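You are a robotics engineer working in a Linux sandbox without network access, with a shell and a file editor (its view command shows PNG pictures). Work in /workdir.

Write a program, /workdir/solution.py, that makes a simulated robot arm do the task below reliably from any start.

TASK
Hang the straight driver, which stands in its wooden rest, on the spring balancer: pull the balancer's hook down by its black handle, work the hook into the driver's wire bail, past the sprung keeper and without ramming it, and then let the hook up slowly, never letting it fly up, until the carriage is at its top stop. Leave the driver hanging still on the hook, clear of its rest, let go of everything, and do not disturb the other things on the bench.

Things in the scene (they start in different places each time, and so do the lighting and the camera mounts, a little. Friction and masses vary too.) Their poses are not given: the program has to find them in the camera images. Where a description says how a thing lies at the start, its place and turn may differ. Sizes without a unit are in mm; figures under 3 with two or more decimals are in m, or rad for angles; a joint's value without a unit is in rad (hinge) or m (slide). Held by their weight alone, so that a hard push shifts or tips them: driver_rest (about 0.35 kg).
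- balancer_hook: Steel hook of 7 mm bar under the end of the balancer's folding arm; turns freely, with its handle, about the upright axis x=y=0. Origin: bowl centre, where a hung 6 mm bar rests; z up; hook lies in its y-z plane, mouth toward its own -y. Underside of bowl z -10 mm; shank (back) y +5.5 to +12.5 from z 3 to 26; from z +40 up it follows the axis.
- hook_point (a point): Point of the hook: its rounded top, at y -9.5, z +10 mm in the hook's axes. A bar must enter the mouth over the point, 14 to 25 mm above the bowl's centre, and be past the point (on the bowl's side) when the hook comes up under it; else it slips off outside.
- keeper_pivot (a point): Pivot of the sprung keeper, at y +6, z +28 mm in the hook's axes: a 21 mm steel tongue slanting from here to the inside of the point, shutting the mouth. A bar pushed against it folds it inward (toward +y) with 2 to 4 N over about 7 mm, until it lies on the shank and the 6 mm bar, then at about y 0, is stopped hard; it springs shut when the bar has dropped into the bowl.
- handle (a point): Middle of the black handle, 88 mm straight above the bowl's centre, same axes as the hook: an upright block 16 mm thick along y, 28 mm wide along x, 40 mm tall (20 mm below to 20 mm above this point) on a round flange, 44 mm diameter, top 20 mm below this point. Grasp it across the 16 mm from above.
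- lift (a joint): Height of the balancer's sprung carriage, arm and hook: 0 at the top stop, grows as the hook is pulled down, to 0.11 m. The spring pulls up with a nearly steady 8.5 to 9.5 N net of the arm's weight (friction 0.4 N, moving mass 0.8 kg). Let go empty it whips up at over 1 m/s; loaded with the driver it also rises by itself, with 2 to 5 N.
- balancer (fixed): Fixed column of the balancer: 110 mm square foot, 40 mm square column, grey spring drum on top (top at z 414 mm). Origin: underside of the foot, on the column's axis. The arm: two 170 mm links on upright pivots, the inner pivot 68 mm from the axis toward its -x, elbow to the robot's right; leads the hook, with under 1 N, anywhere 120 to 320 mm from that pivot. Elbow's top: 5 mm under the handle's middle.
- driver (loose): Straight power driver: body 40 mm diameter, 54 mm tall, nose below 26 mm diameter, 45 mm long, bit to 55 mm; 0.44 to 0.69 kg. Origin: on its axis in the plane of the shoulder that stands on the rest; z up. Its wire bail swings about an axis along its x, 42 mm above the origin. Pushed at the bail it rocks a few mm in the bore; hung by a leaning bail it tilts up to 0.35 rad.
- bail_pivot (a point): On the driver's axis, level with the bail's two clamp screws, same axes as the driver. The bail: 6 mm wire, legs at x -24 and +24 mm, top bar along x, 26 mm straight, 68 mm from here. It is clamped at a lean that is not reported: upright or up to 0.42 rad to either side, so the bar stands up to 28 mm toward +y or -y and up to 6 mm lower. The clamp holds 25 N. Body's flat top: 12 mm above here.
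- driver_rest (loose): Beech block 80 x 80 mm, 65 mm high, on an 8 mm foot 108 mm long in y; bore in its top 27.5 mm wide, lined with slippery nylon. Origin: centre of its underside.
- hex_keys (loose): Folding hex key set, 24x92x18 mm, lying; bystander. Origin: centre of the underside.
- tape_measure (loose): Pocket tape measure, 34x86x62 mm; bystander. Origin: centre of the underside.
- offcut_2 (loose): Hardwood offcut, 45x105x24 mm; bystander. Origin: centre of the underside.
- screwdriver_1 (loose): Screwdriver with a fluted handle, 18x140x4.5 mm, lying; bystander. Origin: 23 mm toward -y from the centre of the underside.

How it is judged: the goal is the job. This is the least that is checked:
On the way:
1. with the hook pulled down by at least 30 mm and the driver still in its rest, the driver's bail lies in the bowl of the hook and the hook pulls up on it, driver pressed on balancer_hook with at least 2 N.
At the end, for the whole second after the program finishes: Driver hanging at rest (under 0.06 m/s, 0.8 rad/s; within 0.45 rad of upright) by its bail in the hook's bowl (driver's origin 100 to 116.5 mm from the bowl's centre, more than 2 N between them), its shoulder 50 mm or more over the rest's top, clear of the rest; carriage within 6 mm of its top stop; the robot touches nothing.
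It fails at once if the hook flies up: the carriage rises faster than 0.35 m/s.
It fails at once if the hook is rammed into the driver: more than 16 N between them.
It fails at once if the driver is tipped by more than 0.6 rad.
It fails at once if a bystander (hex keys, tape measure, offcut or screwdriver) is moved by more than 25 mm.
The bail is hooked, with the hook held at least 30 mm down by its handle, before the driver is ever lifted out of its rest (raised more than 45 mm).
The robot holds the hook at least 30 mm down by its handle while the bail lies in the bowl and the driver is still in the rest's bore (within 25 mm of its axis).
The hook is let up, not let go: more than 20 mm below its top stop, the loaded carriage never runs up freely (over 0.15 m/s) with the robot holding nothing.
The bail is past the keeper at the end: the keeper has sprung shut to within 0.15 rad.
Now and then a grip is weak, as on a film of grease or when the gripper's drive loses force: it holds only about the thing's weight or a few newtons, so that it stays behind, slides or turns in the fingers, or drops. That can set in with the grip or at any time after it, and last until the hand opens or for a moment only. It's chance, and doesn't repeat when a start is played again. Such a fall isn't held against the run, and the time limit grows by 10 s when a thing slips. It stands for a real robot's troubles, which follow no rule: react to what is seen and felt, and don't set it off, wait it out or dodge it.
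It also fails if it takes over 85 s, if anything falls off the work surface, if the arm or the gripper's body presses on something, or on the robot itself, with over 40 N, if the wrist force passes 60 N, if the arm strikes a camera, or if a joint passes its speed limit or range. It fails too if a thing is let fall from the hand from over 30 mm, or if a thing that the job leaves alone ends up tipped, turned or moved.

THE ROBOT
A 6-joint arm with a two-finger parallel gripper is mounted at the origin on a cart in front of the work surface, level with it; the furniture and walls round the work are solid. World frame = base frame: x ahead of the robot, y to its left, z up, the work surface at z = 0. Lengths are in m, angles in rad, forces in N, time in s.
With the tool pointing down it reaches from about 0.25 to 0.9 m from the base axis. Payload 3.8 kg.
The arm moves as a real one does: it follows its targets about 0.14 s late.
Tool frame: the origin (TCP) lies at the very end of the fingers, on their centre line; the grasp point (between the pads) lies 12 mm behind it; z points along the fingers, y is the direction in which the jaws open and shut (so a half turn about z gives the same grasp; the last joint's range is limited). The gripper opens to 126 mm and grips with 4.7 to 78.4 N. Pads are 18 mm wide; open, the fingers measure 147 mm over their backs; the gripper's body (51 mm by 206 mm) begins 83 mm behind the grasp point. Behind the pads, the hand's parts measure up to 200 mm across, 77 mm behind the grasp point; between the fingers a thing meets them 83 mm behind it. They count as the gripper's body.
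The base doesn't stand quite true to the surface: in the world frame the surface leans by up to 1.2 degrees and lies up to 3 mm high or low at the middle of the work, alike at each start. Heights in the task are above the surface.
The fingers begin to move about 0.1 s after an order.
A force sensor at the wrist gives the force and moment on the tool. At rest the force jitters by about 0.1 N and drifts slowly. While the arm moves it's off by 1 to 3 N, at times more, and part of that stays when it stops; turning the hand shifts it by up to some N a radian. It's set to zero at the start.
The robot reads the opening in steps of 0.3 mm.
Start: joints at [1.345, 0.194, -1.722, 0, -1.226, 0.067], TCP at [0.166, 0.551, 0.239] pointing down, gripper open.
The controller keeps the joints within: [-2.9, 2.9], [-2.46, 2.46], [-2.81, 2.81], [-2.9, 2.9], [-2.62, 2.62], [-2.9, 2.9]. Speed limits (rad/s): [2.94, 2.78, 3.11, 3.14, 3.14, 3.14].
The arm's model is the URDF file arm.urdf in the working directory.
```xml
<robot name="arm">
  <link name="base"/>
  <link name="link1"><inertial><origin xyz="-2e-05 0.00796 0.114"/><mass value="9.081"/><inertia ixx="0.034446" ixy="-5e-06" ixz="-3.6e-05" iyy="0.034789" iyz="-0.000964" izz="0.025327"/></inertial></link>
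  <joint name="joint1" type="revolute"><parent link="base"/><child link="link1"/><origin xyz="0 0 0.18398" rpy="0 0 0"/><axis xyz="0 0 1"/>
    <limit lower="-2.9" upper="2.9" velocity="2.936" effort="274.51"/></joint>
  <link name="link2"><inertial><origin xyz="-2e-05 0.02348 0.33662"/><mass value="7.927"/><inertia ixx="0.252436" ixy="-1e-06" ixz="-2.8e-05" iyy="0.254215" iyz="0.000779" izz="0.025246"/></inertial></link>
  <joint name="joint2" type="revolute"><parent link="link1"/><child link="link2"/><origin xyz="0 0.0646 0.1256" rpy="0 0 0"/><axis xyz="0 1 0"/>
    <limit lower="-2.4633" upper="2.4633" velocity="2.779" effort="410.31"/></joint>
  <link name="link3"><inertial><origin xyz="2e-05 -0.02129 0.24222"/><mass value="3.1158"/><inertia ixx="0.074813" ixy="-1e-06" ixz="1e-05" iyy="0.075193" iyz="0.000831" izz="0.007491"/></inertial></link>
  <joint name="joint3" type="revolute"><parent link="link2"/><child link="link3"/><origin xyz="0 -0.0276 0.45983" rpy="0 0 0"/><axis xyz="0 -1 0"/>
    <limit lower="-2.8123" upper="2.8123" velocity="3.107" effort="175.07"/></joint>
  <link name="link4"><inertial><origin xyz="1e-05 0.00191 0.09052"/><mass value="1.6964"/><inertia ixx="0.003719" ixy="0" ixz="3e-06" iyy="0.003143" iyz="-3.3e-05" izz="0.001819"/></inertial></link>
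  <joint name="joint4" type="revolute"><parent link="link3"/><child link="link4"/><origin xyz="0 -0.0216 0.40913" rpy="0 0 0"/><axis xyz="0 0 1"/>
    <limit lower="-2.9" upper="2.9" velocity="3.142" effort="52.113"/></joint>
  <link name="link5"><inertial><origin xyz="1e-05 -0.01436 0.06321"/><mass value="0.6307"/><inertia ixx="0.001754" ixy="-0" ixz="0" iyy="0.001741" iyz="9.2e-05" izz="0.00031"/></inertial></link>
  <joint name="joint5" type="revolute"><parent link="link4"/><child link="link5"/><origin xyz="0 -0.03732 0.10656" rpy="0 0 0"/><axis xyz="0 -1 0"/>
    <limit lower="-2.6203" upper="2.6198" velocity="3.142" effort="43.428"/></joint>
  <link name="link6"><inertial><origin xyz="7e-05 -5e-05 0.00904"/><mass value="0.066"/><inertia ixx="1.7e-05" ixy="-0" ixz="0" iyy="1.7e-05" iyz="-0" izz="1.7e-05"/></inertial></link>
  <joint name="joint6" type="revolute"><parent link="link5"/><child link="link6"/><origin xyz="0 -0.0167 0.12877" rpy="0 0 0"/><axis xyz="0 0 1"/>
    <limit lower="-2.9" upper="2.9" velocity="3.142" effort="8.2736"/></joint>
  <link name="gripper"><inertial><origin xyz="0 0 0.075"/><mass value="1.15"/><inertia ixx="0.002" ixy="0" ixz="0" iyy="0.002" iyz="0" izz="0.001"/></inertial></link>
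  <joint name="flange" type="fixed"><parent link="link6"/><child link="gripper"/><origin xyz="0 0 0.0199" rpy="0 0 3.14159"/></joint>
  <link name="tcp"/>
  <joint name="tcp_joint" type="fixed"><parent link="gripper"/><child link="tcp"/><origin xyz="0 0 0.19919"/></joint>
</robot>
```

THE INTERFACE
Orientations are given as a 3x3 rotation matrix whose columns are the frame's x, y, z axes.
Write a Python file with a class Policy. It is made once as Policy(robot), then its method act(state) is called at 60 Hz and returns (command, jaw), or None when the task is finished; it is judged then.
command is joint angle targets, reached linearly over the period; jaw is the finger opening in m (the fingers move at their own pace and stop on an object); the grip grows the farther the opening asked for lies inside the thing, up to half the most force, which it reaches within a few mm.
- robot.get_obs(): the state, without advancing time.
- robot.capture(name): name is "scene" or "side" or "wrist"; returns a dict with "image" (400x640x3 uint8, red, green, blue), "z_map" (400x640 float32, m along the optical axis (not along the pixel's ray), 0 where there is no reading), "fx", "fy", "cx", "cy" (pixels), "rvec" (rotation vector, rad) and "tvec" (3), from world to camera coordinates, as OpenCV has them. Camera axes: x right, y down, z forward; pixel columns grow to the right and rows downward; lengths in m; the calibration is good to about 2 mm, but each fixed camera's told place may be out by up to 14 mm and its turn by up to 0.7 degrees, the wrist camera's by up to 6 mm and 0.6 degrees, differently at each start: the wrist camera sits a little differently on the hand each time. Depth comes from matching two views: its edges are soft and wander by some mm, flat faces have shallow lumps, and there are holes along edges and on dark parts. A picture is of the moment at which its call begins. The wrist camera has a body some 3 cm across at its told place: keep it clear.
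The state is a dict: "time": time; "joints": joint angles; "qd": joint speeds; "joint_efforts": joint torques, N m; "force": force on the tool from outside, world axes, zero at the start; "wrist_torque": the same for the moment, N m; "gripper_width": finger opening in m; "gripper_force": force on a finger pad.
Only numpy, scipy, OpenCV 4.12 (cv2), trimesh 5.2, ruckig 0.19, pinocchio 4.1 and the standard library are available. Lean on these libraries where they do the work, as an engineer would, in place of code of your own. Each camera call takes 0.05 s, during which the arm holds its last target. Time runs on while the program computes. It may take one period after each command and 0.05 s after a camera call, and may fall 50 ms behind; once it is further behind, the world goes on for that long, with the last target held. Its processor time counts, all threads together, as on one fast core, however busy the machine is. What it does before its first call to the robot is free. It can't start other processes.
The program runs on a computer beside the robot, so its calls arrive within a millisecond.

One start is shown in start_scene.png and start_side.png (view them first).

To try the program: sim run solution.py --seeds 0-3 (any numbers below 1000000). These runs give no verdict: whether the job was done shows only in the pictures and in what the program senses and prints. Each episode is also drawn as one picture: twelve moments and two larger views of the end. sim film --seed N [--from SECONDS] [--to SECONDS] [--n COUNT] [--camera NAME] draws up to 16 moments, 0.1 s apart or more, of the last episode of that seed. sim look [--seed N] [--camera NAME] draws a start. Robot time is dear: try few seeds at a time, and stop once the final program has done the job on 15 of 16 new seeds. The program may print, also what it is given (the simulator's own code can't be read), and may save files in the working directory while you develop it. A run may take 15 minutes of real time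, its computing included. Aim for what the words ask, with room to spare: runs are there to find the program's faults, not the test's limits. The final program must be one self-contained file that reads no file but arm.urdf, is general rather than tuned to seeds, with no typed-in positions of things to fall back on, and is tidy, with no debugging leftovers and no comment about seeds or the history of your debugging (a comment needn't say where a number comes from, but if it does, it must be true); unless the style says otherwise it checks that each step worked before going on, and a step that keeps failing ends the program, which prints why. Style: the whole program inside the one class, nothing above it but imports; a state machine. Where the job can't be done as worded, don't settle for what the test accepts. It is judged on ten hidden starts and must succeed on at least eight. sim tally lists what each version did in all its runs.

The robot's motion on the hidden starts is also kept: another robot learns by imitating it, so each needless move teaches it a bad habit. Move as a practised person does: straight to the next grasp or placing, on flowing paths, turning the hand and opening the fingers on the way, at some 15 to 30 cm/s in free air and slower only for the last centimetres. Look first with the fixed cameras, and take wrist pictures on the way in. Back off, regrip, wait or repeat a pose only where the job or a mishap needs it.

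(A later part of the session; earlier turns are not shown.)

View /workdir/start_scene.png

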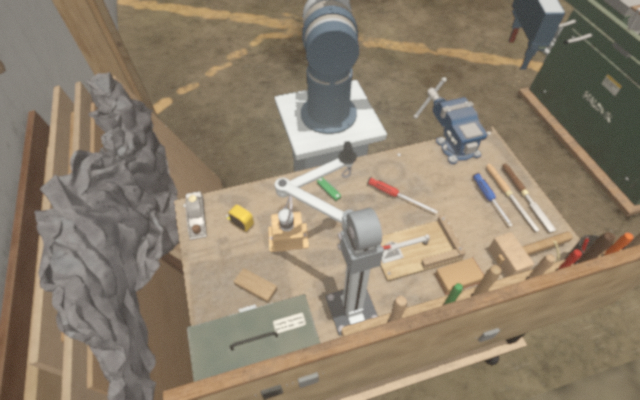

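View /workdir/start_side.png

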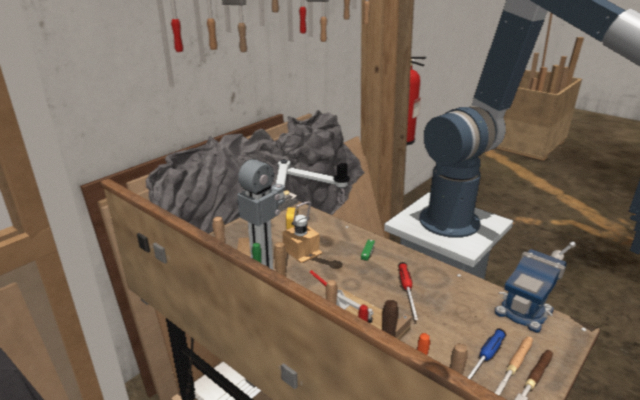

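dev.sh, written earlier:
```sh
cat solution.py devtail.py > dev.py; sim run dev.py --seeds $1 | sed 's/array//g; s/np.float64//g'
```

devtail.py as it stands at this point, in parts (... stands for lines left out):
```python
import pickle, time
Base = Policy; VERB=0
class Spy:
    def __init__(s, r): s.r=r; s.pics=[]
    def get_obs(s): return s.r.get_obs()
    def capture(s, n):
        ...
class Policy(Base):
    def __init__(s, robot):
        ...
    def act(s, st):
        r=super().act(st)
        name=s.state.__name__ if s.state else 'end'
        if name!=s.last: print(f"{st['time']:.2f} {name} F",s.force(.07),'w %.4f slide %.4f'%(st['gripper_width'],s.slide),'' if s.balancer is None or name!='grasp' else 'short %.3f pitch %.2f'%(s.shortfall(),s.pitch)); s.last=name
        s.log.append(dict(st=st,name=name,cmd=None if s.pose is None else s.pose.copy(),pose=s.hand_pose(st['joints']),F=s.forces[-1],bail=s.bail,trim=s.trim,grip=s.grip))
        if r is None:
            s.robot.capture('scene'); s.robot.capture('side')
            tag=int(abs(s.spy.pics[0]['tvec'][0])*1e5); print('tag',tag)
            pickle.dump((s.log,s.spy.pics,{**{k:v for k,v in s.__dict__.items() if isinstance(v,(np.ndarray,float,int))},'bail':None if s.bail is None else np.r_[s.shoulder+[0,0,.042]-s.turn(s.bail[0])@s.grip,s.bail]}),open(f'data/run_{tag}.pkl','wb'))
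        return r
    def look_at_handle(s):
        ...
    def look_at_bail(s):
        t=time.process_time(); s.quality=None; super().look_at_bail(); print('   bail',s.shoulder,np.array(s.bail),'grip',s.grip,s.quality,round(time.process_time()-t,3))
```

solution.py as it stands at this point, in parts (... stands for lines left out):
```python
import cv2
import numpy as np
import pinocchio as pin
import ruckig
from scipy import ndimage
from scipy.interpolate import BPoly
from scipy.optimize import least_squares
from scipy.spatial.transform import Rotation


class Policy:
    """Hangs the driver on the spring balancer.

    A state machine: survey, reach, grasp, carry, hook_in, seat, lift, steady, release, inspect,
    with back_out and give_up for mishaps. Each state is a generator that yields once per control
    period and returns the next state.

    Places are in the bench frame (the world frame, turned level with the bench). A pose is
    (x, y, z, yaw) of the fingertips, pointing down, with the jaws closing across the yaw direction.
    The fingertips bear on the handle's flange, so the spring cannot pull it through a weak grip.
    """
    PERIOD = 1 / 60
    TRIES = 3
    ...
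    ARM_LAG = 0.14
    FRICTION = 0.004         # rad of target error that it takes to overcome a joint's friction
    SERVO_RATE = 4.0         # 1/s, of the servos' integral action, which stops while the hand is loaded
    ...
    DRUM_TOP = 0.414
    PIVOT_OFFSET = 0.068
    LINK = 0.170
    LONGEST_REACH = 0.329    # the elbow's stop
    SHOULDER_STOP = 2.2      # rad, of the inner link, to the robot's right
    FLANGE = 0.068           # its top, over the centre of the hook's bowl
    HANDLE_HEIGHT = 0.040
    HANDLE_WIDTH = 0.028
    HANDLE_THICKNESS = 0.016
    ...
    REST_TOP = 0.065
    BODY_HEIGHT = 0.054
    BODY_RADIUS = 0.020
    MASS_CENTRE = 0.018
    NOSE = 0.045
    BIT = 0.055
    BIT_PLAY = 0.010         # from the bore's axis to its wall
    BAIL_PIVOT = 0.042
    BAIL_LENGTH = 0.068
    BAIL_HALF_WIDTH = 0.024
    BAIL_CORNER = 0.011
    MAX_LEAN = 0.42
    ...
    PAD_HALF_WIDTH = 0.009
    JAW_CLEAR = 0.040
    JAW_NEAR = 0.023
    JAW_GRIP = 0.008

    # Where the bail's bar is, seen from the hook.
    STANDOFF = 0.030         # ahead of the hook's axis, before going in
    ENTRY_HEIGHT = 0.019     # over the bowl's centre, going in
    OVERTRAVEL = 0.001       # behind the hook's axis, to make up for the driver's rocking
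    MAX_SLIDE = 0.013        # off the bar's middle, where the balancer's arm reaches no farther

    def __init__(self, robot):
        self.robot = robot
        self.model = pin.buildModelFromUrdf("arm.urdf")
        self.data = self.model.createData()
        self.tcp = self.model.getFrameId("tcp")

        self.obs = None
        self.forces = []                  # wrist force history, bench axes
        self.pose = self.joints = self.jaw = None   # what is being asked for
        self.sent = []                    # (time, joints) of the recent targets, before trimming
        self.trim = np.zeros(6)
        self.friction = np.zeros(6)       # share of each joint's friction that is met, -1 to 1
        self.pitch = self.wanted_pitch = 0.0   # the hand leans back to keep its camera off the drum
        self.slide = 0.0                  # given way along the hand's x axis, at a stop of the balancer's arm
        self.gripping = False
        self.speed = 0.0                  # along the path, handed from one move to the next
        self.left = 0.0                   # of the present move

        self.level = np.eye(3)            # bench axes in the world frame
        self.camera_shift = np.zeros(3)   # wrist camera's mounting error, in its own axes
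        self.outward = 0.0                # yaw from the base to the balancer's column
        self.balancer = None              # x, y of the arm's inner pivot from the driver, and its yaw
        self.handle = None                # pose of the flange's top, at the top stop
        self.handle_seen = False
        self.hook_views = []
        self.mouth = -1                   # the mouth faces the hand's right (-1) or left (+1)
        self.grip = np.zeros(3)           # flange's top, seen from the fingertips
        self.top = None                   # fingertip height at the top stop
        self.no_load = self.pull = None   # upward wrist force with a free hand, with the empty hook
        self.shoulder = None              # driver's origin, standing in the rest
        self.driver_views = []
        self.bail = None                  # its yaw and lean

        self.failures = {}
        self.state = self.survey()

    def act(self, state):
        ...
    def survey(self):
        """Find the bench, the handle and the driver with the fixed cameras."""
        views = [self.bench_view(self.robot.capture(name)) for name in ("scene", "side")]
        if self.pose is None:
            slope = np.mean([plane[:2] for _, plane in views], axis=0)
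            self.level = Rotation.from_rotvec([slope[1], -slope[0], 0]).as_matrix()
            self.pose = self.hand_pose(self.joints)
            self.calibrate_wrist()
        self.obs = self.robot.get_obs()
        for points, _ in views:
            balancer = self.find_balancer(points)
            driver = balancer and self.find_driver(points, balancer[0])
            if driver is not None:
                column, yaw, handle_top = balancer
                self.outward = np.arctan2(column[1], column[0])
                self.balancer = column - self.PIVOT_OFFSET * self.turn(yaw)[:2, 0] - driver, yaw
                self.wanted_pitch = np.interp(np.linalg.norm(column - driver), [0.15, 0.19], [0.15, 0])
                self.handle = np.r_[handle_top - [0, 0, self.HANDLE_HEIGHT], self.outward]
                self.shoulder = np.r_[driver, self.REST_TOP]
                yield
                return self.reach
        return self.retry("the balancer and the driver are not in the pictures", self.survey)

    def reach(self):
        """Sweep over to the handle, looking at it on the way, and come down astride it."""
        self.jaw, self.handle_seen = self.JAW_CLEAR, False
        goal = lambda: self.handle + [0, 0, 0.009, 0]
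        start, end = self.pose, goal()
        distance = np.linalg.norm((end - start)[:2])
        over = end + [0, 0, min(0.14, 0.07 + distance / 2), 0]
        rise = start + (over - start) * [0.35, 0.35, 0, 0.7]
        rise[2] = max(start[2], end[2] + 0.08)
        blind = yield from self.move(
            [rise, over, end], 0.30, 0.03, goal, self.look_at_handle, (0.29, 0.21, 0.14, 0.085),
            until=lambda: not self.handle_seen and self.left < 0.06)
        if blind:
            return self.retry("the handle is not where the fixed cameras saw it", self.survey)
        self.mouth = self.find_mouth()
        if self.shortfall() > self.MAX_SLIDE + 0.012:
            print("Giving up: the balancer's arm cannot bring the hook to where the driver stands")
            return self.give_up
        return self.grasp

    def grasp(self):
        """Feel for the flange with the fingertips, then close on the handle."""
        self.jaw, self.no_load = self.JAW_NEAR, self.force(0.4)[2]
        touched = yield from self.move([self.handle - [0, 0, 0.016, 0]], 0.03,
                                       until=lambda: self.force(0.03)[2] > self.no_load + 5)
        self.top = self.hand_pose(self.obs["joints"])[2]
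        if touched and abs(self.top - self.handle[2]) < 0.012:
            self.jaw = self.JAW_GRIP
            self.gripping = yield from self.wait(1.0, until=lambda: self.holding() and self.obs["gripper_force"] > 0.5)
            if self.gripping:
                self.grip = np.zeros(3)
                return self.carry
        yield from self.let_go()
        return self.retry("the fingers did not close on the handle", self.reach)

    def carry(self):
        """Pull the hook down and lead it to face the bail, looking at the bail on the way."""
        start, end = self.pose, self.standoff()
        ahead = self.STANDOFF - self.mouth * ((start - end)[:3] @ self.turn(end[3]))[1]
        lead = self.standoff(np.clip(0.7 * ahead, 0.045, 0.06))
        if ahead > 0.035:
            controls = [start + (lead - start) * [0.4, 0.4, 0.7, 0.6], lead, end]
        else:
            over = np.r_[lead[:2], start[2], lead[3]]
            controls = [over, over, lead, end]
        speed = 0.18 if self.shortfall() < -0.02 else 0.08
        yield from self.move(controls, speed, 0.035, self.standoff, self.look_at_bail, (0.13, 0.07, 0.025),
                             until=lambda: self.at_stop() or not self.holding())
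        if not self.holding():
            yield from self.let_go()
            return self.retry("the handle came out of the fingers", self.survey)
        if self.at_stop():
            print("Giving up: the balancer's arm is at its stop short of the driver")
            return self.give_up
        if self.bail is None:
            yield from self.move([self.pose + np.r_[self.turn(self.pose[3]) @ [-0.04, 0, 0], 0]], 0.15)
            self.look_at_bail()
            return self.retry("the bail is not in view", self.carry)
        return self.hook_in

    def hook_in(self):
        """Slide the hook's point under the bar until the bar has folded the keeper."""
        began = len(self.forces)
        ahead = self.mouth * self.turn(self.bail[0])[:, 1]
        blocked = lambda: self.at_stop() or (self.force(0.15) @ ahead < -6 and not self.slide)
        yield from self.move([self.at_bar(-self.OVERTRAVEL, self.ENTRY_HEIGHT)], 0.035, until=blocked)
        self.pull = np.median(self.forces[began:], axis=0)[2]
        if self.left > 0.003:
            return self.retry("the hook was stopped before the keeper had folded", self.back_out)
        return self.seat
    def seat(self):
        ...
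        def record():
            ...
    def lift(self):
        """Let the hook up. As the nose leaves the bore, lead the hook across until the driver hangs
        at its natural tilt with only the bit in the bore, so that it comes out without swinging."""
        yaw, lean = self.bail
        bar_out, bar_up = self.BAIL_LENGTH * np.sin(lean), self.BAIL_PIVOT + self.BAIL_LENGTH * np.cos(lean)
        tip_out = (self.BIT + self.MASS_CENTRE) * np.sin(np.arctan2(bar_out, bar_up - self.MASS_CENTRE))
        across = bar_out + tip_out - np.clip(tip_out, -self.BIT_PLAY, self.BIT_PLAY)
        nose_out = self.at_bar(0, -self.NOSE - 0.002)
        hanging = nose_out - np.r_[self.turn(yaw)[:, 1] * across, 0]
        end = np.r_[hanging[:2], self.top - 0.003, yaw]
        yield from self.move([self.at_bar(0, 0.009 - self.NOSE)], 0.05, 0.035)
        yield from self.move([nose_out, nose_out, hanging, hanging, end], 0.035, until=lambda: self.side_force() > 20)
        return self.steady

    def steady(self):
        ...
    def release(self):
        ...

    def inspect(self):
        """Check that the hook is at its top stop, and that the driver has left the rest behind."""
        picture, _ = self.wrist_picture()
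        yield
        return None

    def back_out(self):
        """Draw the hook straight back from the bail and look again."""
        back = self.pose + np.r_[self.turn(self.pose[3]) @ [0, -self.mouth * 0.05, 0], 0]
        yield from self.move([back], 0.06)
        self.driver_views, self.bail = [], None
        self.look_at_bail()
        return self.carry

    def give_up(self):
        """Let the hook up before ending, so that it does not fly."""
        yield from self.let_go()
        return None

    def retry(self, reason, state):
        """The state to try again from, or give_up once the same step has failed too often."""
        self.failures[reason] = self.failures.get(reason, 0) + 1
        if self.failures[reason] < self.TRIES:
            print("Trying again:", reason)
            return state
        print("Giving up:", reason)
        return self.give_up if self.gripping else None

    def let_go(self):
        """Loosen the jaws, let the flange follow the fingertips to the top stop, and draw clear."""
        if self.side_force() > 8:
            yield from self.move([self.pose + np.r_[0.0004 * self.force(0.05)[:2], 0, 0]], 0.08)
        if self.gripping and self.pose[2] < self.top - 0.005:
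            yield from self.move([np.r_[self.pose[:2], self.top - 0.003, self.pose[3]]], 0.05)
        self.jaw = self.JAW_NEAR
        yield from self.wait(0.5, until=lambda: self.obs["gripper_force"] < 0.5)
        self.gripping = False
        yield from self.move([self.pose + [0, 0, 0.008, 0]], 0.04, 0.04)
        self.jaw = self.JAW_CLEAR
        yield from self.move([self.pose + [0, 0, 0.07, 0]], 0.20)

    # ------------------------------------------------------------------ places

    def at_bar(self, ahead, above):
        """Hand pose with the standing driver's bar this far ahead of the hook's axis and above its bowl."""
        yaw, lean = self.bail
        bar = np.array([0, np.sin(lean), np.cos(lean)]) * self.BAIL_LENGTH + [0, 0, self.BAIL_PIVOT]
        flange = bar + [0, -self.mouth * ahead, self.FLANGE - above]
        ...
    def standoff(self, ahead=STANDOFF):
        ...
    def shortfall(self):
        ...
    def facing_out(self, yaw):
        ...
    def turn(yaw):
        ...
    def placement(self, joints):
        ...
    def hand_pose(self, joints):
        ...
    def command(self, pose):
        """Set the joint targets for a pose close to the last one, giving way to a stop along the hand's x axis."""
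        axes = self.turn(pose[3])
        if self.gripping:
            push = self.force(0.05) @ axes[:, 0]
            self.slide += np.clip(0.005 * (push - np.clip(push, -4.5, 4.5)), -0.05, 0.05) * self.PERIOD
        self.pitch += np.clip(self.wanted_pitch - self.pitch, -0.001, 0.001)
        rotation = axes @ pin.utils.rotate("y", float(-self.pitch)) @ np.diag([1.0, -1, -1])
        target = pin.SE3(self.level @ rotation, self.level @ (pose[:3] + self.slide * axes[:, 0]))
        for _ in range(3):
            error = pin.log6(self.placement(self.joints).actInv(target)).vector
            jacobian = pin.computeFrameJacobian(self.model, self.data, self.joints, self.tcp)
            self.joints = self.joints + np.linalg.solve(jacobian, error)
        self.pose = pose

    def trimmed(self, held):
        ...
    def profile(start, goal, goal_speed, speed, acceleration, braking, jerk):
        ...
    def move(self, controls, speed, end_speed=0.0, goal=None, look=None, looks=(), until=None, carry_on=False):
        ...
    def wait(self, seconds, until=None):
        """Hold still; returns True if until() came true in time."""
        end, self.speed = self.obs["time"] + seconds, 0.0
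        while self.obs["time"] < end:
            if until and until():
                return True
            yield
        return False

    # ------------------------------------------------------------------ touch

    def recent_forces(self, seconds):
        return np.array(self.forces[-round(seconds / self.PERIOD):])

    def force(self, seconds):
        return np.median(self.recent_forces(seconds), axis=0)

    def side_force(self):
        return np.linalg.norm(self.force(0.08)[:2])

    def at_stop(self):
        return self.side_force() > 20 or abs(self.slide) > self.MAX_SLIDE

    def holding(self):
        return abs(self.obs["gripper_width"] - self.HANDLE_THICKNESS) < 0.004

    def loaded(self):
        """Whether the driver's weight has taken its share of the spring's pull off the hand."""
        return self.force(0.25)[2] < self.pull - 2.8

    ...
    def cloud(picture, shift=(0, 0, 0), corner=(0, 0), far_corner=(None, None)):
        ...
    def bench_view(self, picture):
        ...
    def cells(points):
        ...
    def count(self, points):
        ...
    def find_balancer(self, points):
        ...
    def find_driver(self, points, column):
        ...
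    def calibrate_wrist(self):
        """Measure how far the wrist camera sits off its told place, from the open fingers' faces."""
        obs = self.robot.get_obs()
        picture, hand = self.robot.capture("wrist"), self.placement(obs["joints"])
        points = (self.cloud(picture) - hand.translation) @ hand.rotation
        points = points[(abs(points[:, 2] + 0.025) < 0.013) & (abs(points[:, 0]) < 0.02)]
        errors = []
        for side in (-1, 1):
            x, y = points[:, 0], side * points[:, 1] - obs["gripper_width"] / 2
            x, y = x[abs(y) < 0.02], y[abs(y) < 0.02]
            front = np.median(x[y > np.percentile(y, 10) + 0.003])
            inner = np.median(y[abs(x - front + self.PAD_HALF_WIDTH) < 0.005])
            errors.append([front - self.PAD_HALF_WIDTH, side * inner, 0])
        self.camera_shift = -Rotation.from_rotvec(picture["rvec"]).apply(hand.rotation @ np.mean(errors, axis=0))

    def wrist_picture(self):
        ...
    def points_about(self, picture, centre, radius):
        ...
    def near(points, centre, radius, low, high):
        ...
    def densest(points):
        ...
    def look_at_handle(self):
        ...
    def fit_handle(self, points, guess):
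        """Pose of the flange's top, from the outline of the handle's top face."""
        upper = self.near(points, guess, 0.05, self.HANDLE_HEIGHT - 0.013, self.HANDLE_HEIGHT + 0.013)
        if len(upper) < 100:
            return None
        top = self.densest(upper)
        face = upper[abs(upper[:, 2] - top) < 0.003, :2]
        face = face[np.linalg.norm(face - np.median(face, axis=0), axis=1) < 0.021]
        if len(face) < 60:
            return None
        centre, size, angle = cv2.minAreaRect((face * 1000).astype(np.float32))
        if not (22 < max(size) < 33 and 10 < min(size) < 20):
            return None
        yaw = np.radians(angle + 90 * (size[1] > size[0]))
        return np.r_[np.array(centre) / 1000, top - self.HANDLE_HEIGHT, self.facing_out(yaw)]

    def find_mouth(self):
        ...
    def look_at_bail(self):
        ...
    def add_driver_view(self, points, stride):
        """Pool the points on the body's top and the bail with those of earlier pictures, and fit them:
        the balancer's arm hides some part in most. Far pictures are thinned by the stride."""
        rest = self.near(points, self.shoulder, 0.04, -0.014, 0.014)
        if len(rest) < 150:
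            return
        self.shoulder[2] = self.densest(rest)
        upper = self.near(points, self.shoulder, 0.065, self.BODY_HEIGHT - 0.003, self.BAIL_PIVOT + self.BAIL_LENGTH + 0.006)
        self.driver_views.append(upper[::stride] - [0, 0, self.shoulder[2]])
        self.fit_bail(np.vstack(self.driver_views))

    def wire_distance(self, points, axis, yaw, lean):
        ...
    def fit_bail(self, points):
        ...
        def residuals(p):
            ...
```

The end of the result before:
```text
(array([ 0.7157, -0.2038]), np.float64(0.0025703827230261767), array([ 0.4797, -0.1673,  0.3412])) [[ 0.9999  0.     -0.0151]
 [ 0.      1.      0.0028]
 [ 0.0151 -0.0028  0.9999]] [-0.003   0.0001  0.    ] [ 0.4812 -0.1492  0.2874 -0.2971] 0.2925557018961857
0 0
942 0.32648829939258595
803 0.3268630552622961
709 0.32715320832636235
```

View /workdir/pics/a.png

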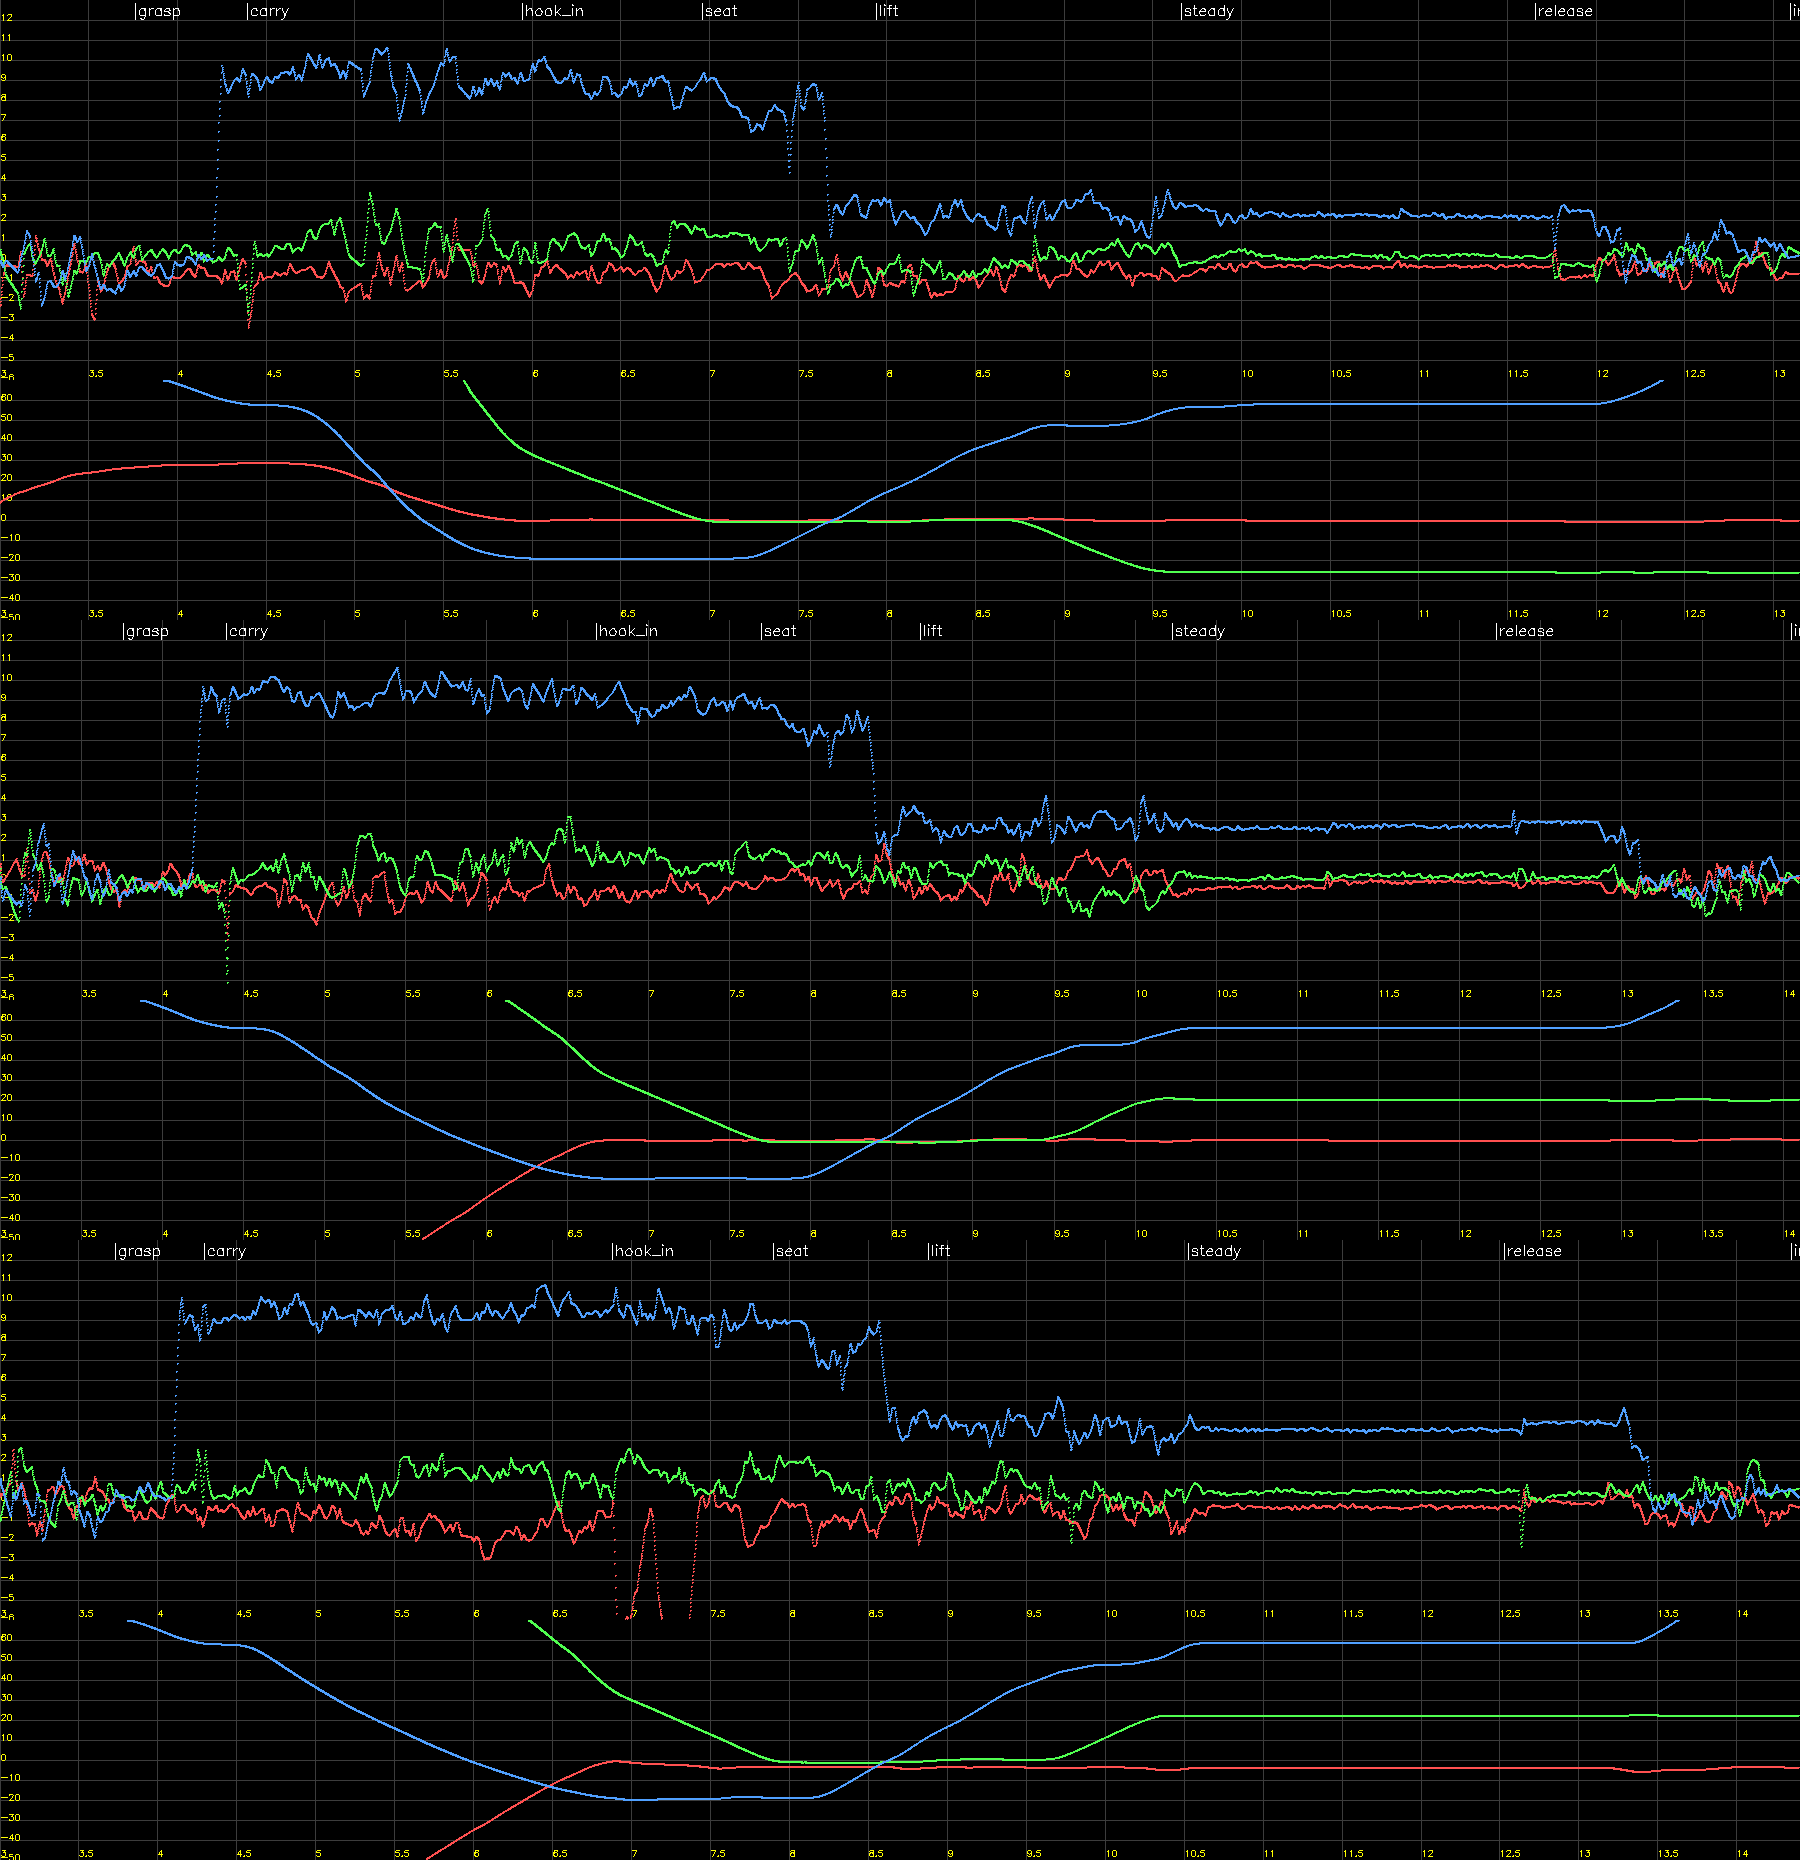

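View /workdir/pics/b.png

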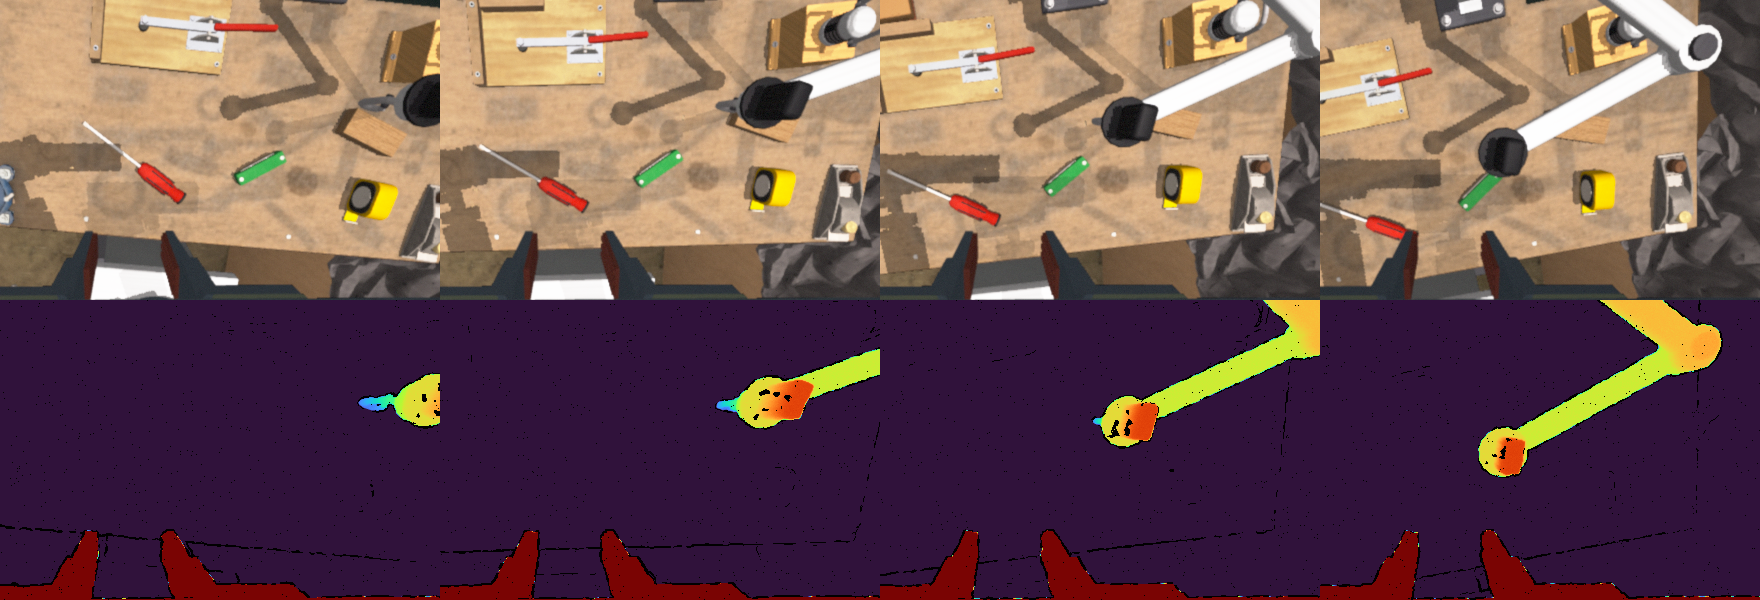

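```bash
cd /workdir; python - <<'E'
s=open('solution.py').read()
def rep(a,b,n=1):
    global s
    assert s.count(a)==n,(a,s.count(a)); s=s.replace(a,b)
def between(a,b,new):
    global s
    i=s.index(a); j=s.index(b,i); s=s[:i]+new+s[j:]
rep("lift, steady, release, inspect,\n    with back_out","lift, release, inspect, with\n    back_out")
rep("MAX_SLIDE = 0.013","MAX_SLIDE = 0.016")
between('''        views = [self.bench_view''','''    def seat''','''        views = [self.bench_view(self.robot.capture(name)) for name in ("scene", "side")]
        slope_x, slope_y, bench = np.mean([plane for _, plane in views], axis=0)
        self.level = Rotation.from_rotvec([slope_y, -slope_x, 0]).as_matrix()
        self.pose = self.hand_pose(self.joints)
        for points, _ in views:
            balancer = self.find_balancer(points)
            driver = balancer and self.find_driver(points, balancer[0])
            if driver is not None:
                column, yaw, handle_top = balancer
                self.outward = np.arctan2(column[1], column[0])
                self.balancer = column - self.PIVOT_OFFSET * self.turn(yaw)[:2, 0] - driver, yaw
                self.wanted_pitch = np.interp(np.linalg.norm(column - driver), [0.15, 0.19], [0.15, 0])
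                self.handle = np.r_[handle_top + [0, 0, bench - self.HANDLE_HEIGHT], self.outward]
                self.shoulder = np.r_[driver, bench + self.REST_TOP]
                self.calibrate_wrist()
                yield
                return self.reach
        return self.retry("the balancer and the driver are not in the pictures", self.survey)

    def reach(self):
        """Sweep over to the handle, looking at it on the way, and come down astride it."""
        self.jaw, self.handle_seen = self.JAW_CLEAR, False
        goal = lambda: self.handle + [0, 0, 0.009, 0]
        start, end = self.pose, goal()
        over = end + [0, 0, min(0.14, 0.07 + np.linalg.norm((end - start)[:2]) / 2), 0]
        rise = start + (over - start) * [0.35, 0.35, 0, 0.7]
        rise[2] = max(start[2], end[2] + 0.08)
        blind = yield from self.move([rise, over, end], 0.30, 0.03, goal, self.look_at_handle, (0.26, 0.18, 0.10),
                                     until=lambda: not self.handle_seen and self.left < 0.085)
        if blind:
            yield from self.move([self.handle + [0, 0, 0.14, 0]], 0.15)
            return self.retry("the wrist camera did not find the handle", self.reach)
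        self.mouth = self.find_mouth()
        if self.shortfall() > self.MAX_SLIDE + 0.010:
            print("Giving up: the balancer's arm cannot bring the hook to where the driver stands")
            return self.give_up
        return self.grasp

    def grasp(self):
        """Feel for the flange with the fingertips, then close on the handle."""
        self.jaw, no_load = self.JAW_NEAR, self.force(0.4)[2]
        touched = yield from self.move([self.handle - [0, 0, 0.016, 0]], 0.03,
                                       until=lambda: self.force(0.03)[2] > no_load + (2 if self.hung else 5))
        self.top = self.hand_pose(self.obs["joints"])[2]
        if touched and abs(self.top - self.handle[2]) < 0.012:
            self.jaw = self.JAW_GRIP
            self.gripping = yield from self.wait(1.0, until=lambda: self.holding() and self.obs["gripper_force"] > 0.5)
            if self.gripping:
                self.grip = np.zeros(3)
                return self.carry
        yield from self.let_go()
        return self.retry("the fingers did not close on the handle", self.reach)

    def carry(self):
        """Pull the hook down and lead it to face the bail, looking at the bail on the way."""
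        start, end = self.pose, self.standoff()
        ahead = self.STANDOFF - self.mouth * ((start - end)[:3] @ self.turn(end[3]))[1]
        lead = self.standoff(np.clip(0.7 * ahead, 0.045, 0.06))
        if ahead > 0.035:
            controls = [start + (lead - start) * [0.4, 0.4, 0.7, 0.6], lead, end]
        else:
            over = np.r_[lead[:2], self.top - 0.003, lead[3]]
            controls = [over, over, lead, end]
        speed = np.interp(self.shortfall(), [-0.03, 0], [0.18, 0.07])
        yield from self.move(controls, speed, 0.035, self.standoff, self.look_at_bail, (0.13, 0.07, 0.025),
                             until=lambda: self.at_stop() or not self.holding())
        if not self.holding():
            self.handle[[0, 1, 3]] = self.pose[[0, 1, 3]]
            yield from self.let_go()
            return self.retry("the handle came out of the fingers", self.reach)
        if self.at_stop():
            print("Giving up: the balancer's arm is at its stop short of the driver")
            return self.give_up
        if self.bail is None:
            yield from self.move([self.pose + np.r_[self.turn(self.pose[3]) @ [-0.04, 0, 0], 0]], 0.15)
            self.look_at_bail()
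            return self.retry("the bail is not in view", self.carry)
        return self.hook_in

    def hook_in(self):
        """Slide the hook's point under the bar until the bar has folded the keeper."""
        began = len(self.forces)
        forward = self.mouth * self.turn(self.bail[0])[:, 1]
        blocked = lambda: self.at_stop() or (self.force(0.15) @ forward < -6 and not self.slide)
        yield from self.move([self.at_bar(-self.OVERTRAVEL, self.ENTRY_HEIGHT)], 0.035, until=blocked)
        self.pull = np.median(self.forces[began:], axis=0)[2]
        if self.left > 0.003:
            return self.retry("the hook was stopped before the keeper had folded", self.back_out)
        return self.seat

'''.replace("(2 if self.hung else 5)","5"))
between('''        yield from self.move([nose_out, nose_out''','''    def back_out''','''        yield from self.move([nose_out, nose_out, hanging, hanging, end], 0.035, 0.035,
                             until=lambda: self.side_force() > 25)
        if not (yield from self.wait(0.5, until=self.loaded)):
            return self.retry("the driver came off the hook", self.back_out)
        return self.release

    def release(self):
        """Leave the hook at its top stop."""
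        self.handle[[0, 1, 3]] = self.hand_pose(self.joints)[[0, 1, 3]]
        yield from self.let_go()
        return self.inspect

    def inspect(self):
        """See that the driver hangs from the hook at its top stop, and wait out any swing."""
        last, deadline = None, self.obs["time"] + 20
        while self.obs["time"] < deadline:
            yield from self.wait(0.1)
            picture, _ = self.wrist_picture()
            points = self.points_about(picture, self.shoulder + [0, 0, 0.08], 0.06)
            body = self.near(points, self.shoulder, 0.05, self.BODY_HEIGHT - 0.01, self.BODY_HEIGHT + 0.085)
            if len(body) < 50:
                return self.retry("the driver is not in view", self.inspect)
            raised = self.densest(body) - self.shoulder[2] - self.BODY_HEIGHT
            if raised < 0.01:
                return self.retry("the driver is still in its rest", self.reach)
            if not self.BIT - 0.005 < raised < self.BIT + 0.018:
                return self.retry(f"the driver hangs {raised * 1000:.0f} mm over its rest", None)
            place = body[abs(body[:, 2] - self.densest(body)) < 0.008, :2].mean(axis=0)
            if last is not None and np.linalg.norm(place - last) < 0.001:
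                print(f"Done: the driver hangs still, its shoulder {raised * 1000:.0f} mm over the rest")
                return None
            last = place
        print("Giving up: the driver keeps swinging")
        return None

''')
between('''    def back_out''','''    def retry''','''    def back_out(self):
        """Draw the hook straight back from the bail and look afresh."""
        yield from self.move([self.pose + np.r_[self.turn(self.pose[3]) @ [0, -self.mouth * 0.05, 0], 0]], 0.06)
        self.driver_views, self.bail = [], None
        self.look_at_bail()
        return self.carry

    def give_up(self):
        """Let the hook up before ending, so that it does not fly."""
        if self.side_force() > 8:
            yield from self.move([self.pose + np.r_[0.0004 * self.force(0.05)[:2], 0, 0]], 0.08)
        yield from self.let_go()
        return None

''')
rep("if self.failures[reason] < self.TRIES:","if state and self.failures[reason] < self.TRIES:")
between('''    def let_go''','''    # ------------------------------------------------------------------ places''','''    def let_go(self):
        """Loosen the jaws, let the flange follow the fingertips to the top stop, and draw up and away."""
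        if self.gripping and self.pose[2] < self.top - 0.005:
            yield from self.move([np.r_[self.pose[:2], self.top - 0.003, self.pose[3]]], 0.05, 0.035)
        self.jaw, self.gripping = self.JAW_NEAR, False
        yield from self.move([self.pose + [0, 0, 0.009, 0]], 0.035, 0.035)
        yield from self.wait(1.0, until=lambda: not self.holding())
        self.jaw = self.JAW_CLEAR
        clear = self.pose + [0, 0, 0.08, 0]
        aside = clear + np.r_[0.06 * self.turn(self.pose[3])[:, 1], 0]
        yield from self.move([self.pose + [0, 0, 0.05, 0], clear, aside], 0.20)

''')
rep('''            self.slide += np.clip(0.005 * (push - np.clip(push, -4.5, 4.5)), -0.05, 0.05) * self.PERIOD
''','''            giving = np.clip(0.004 * (push - np.clip(push, -4.5, 4.5)), -0.06, 0.06)
            self.slide = np.clip(self.slide + giving * self.PERIOD, -self.MAX_SLIDE, self.MAX_SLIDE)
''')
rep('''        end, self.speed = self.obs["time"] + seconds, 0.0
        while self.obs["time"] < end:
            if until and until():
                return True
            yield
''','''        end = self.obs["time"] + seconds
        while self.obs["time"] < end:
            if until and until():
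                return True
            self.speed = 0.0
            yield
''')
between('''    def recent_forces''','''    def holding''','''    def force(self, seconds):
        """Median wrist force over the last so many seconds."""
        return np.median(self.forces[-round(seconds / self.PERIOD):], axis=0)

    def side_force(self, seconds=0.08):
        return np.linalg.norm(self.force(seconds)[:2])

    def at_stop(self):
        return self.side_force() > 30 or self.side_force(0.8) > 12

''')
rep("        self.no_load = self.pull = None   # upward wrist force with a free hand, with the empty hook\n","        self.pull = None                  # upward wrist force with the empty hook\n")
rep('''        obs = self.robot.get_obs()
        picture, hand = self.robot.capture("wrist"), self.placement(obs["joints"])
''','''        hand = self.placement(self.robot.get_obs()["joints"])
        picture, _ = self.wrist_picture()
''')
rep('obs["gripper_width"] / 2','self.obs["gripper_width"] / 2')
rep("self.HANDLE_HEIGHT - 0.013, self.HANDLE_HEIGHT + 0.013","self.HANDLE_HEIGHT - 0.02, self.HANDLE_HEIGHT + 0.022")
rep("0.04, -0.014, 0.014","0.04, -0.025, 0.025")
open('solution.py','w').write(s)
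s=open('devtail.py').read()
s=s.replace("            s.robot.capture('scene')","            g=[l['st']['gripper_force'] for l in s.log if l['name'] in('carry','hook_in','seat','lift')][12:] or [0]; print('gripforce',np.percentile(g,[0,10,50,100]))\n            s.robot.capture('scene')")
s=s.replace("; print('   bail',s.shoulder,np.array(s.bail),'grip',s.grip,s.quality,round(time.process_time()-t,3))","; print('   bail',s.shoulder,np.array(s.bail),'grip',s.grip,np.array(s.quality))")
s=s.replace("if name!=s.last: print","if name!=s.last and name not in('survey','reach','inspect'): print")
open('devtail.py','w').write(s)
E
bash dev.sh 147,4-10
```

```text
seed 147: ran (14.3 s)
  peaks (forces smoothed over 0.04 s; joint_speed as a share of its limit): {'wrist_N': 27.37, 'joint_speed': 0.34}
  printed:
    3.83 grasp F [-0.7569 -0.3297 -1.0551] w 0.0399 slide 0.0000 short 0.007 pitch 0.00
    4.30 carry F [-0.3421 -1.0808  8.7131] w 0.0182 slide 0.0000 
       bail [ 0.5937 -0.3833  0.0492] [-0.0191  0.243 ] grip [ 0.0001  0.     -0.0053] [268 188 100 200]
       bail [ 0.5938 -0.3836  0.0496] [-0.0323  0.2384] grip [ 0.      0.     -0.0053] [366 282 147 180]
       bail [ 0.5936 -0.3842  0.0497] [-0.0438  0.2434] grip [-0.0007  0.     -0.0055] [329 253 138 194]
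    7.95 hook_in F [-6.1574  0.1688  7.1396] w 0.0158 slide -0.0160 
    Trying again: the hook was stopped before the keeper had folded
    8.08 back_out F [-14.2438  -0.9035   8.6446] w 0.0158 slide -0.0160 
       bail [ 0.5936 -0.3842  0.0497] [-0.041   0.2362] grip [-0.0006  0.     -0.0055] [277 228 127 172]
    9.23 carry F [-11.2677   1.6818   8.6107] w 0.0158 slide -0.0160 
    Giving up: the balancer's arm is at its stop short of the driver
    9.30 give_up F [-11.2228   1.895    8.5455] w 0.0158 slide -0.0160 
    12.90 end F [-0.6854  0.1959 -0.2594] w 0.0399 slide -0.0160 
    gripforce [40.3411 40.76   41.4903 43.1656]
    tag 532
seed 4: ran (12.7 s)
  peaks (forces smoothed over 0.04 s; joint_speed as a share of its limit): {'wrist_N': 10.26, 'joint_speed': 0.25}
  printed:
    3.45 grasp F [ 1.3015  0.2864 -0.2499] w 0.0399 slide 0.0000 short -0.020 pitch 0.00
    3.88 carry F [-0.0321 -1.0228  9.2417] w 0.0182 slide 0.0000 
       bail [ 0.4398 -0.282   0.0589] [ 0.488  -0.0998] grip [-0.0002  0.     -0.0041] [393 313  99 175]
       bail [ 0.4394 -0.2822  0.059 ] [ 0.4896 -0.0978] grip [-0.      0.     -0.0037] [350 274  90 190]
       bail [ 0.4392 -0.282   0.0592] [ 0.4914 -0.1003] grip [-0.0002  0.     -0.0034] [343 264  88 189]
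    6.37 hook_in F [0.1119 0.6007 9.2589] w 0.0158 slide 0.0000 
    7.38 seat F [0.081  1.5187 9.0279] w 0.0158 slide 0.0000 
    8.38 lift F [-1.1863  0.973   1.6771] w 0.0158 slide 0.0000 
    9.52 release F [0.7966 0.5103 1.9123] w 0.0158 slide 0.0000 
    Done: the driver hangs still, its shoulder 57 mm over the rest
    11.25 end F [0.1619 0.3335 0.0011] w 0.0399 slide 0.0000 
    gripforce [40.2497 40.8439 41.2589 42.1862]
    tag 2023
seed 5: ran (12.92 s)
  peaks (forces smoothed over 0.04 s; joint_speed as a share of its limit): {'wrist_N': 10.07, 'joint_speed': 0.36}
  printed:
    3.52 grasp F [-0.3012 -0.7084 -0.7743] w 0.0399 slide 0.0000 short -0.094 pitch 0.00
    4.03 carry F [ 0.8442 -0.8857  8.814 ] w 0.0182 slide 0.0000 
       bail [ 0.4209 -0.24    0.0573] [0.2439 0.3825] grip [-0.0002  0.     -0.0023] [308 237 129 190]
       bail [ 0.4215 -0.2398  0.0574] [0.2425 0.3819] grip [-0.0002  0.     -0.0022] [364 271 144 198]
       bail [ 0.4217 -0.2395  0.0575] [0.2511 0.3803] grip [-0.0002  0.     -0.002 ] [388 288 162 184]
    5.67 hook_in F [-0.022  -0.3464  8.7214] w 0.0158 slide 0.0000 
    6.68 seat F [0.8746 0.9984 9.1754] w 0.0158 slide 0.0000 
    7.67 lift F [-0.0914 -1.2132  2.2767] w 0.0158 slide 0.0000 
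    9.58 release F [ 0.5063 -0.3532  2.4059] w 0.0158 slide 0.0000 
    Done: the driver hangs still, its shoulder 61 mm over the rest
    11.47 end F [ 0.6418 -0.235  -0.1315] w 0.0399 slide 0.0000 
    gripforce [39.811  40.2812 40.9273 41.7536]
    tag 1512
seed 6: ran (12.3 s, 0.05 s of it while the program computed)
  peaks (forces smoothed over 0.04 s; joint_speed as a share of its limit): {'wrist_N': 10.18, 'joint_speed': 0.39}
  printed:
    3.83 grasp F [ 0.0652 -0.5698 -0.0342] w 0.0399 slide 0.0000 short -0.125 pitch 0.00
    4.57 carry F [ 0.3072 -1.3179  8.4458] w 0.0182 slide 0.0000 
       bail [ 0.4675 -0.2425  0.0613] None grip [-0.0011  0.      0.005 ] [217 140   6 146]
       bail [ 0.4596 -0.2347  0.0613] [-0.3067  0.1075] grip [-0.0012  0.      0.0048] [208 128  24 148]
    5.87 hook_in F [-0.0302 -1.1355  9.5525] w 0.0158 slide 0.0000 
    7.00 seat F [0.7214 0.3027 9.4786] w 0.0158 slide 0.0000 
    7.98 lift F [-0.4568 -1.5135  3.2136] w 0.0158 slide 0.0000 
    9.12 release F [ 0.4128 -0.4428  2.3974] w 0.0158 slide 0.0000 
    Done: the driver hangs still, its shoulder 60 mm over the rest
    10.85 end F [-0.0489 -0.8585  0.24  ] w 0.0399 slide 0.0000 
    gripforce [40.9401 41.2908 41.7138 42.3935]
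    tag 658
seed 7: ran (11.9 s)
  peaks (forces smoothed over 0.04 s; joint_speed as a share of its limit): {'wrist_N': 10.59, 'joint_speed': 0.29}
  printed:
    3.58 grasp F [-0.3126  0.3335 -0.5184] w 0.0399 slide 0.0000 short -0.081 pitch 0.00
    4.23 carry F [-0.6049 -1.7111  8.9077] w 0.0182 slide 0.0000 
       bail [ 0.4966 -0.2205  0.0622] [-0.1672  0.1799] grip [0.0002 0.     0.0021] [322 231 117 193]
       bail [ 0.4967 -0.2202  0.0624] [-0.1704  0.1731] grip [0.0003 0.     0.0019] [371 281 151 178]
       bail [ 0.497  -0.2209  0.0626] [-0.167   0.1821] grip [0.0001 0.     0.0016] [348 267 134 193]
    5.48 hook_in F [-0.1756  0.3466  9.1602] w 0.0158 slide 0.0000 
    6.50 seat F [-0.0044  0.7535  9.5111] w 0.0158 slide 0.0000 
    7.48 lift F [-0.6577 -1.1233  3.6421] w 0.0158 slide 0.0000 
    8.72 release F [-0.0443 -0.3581  2.9729] w 0.0158 slide 0.0000 
    Done: the driver hangs still, its shoulder 61 mm over the rest
    10.45 end F [-0.1909 -0.5876 -0.1124] w 0.0399 slide 0.0000 
    gripforce [41.059  41.253  41.8992 43.8487]
    tag 480
seed 8: ran (12.4 s)
  peaks (forces smoothed over 0.04 s; joint_speed as a share of its limit): {'wrist_N': 9.94, 'joint_speed': 0.37}
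  printed:
    3.73 grasp F [-0.034   0.8256  0.218 ] w 0.0399 slide 0.0000 short -0.094 pitch 0.00
    4.38 carry F [-0.9434  2.6214  8.3803] w 0.0182 slide 0.0000 
       bail [ 0.4167 -0.358   0.0589] [-0.1402  0.198 ] grip [-0.0006  0.      0.0015] [297 213 110 164]
       bail [ 0.4172 -0.3581  0.0586] [-0.1488  0.1981] grip [-0.0005  0.      0.0015] [390 303 147 196]
       bail [ 0.4175 -0.3579  0.0585] [-0.1573  0.1931] grip [-0.0006  0.      0.0015] [349 268 134 186]
    5.92 hook_in F [0.0045 1.2187 9.2417] w 0.0158 slide 0.0000 
    6.93 seat F [0.3438 2.1364 8.7744] w 0.0158 slide 0.0000 
    7.92 lift F [-0.4978  0.368   3.3937] w 0.0158 slide 0.0000 
    9.22 release F [-0.1395  1.2762  2.8849] w 0.0158 slide 0.0000 
    Done: the driver hangs still, its shoulder 60 mm over the rest
    10.95 end F [-0.0546  1.0595 -0.0725] w 0.0399 slide 0.0000 
    gripforce [39.6327 39.809  40.2464 40.7838]
    tag 515
seed 9: ran (13.38 s)
  peaks (forces smoothed over 0.04 s; joint_speed as a share of its limit): {'wrist_N': 10.11, 'joint_speed': 0.4}
  printed:
    3.85 grasp F [-0.2918 -0.7397 -0.5483] w 0.0399 slide 0.0000 short -0.107 pitch 0.00
    4.52 carry F [ 0.5463 -1.0401  8.8444] w 0.0182 slide 0.0000 
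       bail [ 0.5025 -0.3075  0.0643] None grip [-0.0018  0.      0.0019] [317 217   2 197]
       bail [ 0.5056 -0.3154  0.0645] [ 0.1237 -0.063 ] grip [-0.0017  0.      0.0018] [299 207  26 185]
       bail [ 0.5053 -0.3154  0.0645] [ 0.1225 -0.0675] grip [-0.0017  0.      0.0015] [305 225  72 193]
    6.00 hook_in F [ 0.3352 -0.3287  8.95  ] w 0.0158 slide 0.0000 
    7.13 seat F [-0.3173  0.4214  8.4194] w 0.0158 slide 0.0000 
    8.12 lift F [-0.6234 -0.1826  2.8078] w 0.0158 slide 0.0000 
    9.15 release F [-1.0515 -1.0849  1.8925] w 0.0158 slide 0.0000 
    Done: the driver hangs still, its shoulder 59 mm over the rest
    11.93 end F [-0.4856 -0.6173 -0.2783] w 0.0399 slide 0.0000 
    gripforce [39.1725 39.2844 39.4748 40.1628]
    tag 4857
seed 10: ran (12.02 s)
  peaks (forces smoothed over 0.04 s; joint_speed as a share of its limit): {'wrist_N': 10.38, 'joint_speed': 0.42}
  printed:
    3.60 grasp F [ 0.4714  0.0654 -0.9624] w 0.0399 slide 0.0000 short -0.071 pitch 0.04
    4.07 carry F [ 0.2669 -1.2401  8.4815] w 0.0182 slide 0.0000 
       bail [ 0.5344 -0.1826  0.0562] [0.3679 0.175 ] grip [ 0.0001  0.     -0.0033] [287 216 105 184]
       bail [ 0.5344 -0.1827  0.0565] [0.3696 0.1743] grip [ 0.0002  0.     -0.0035] [354 268 144 192]
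    5.28 hook_in F [-0.6421  0.4798  9.1154] w 0.0161 slide 0.0000 
    6.30 seat F [-0.5394  1.1237  8.5523] w 0.0161 slide 0.0000 
    7.30 lift F [-0.1107 -0.9908  1.7914] w 0.0161 slide 0.0000 
    8.53 release F [0.1225 0.2694 1.8323] w 0.0158 slide 0.0000 
    Done: the driver hangs still, its shoulder 60 mm over the rest
    10.57 end F [ 0.033   0.1321 -0.162 ] w 0.0399 slide 0.0000 
    gripforce [39.8678 39.9935 40.1406 40.5844]
    tag 1227
seed 4 drawn, picture: /workdir/pics/film_54_4.png
seed 5 drawn, picture: /workdir/pics/film_54_5.png
seed 6 drawn, picture: /workdir/pics/film_54_6.png
seed 7 drawn, picture: /workdir/pics/film_54_7.png
seed 8 drawn, picture: /workdir/pics/film_54_8.png
seed 9 drawn, picture: /workdir/pics/film_54_9.png
seed 10 drawn, picture: /workdir/pics/film_54_10.png
seed 147 drawn, picture: /workdir/pics/film_54_147.png
8 run
```

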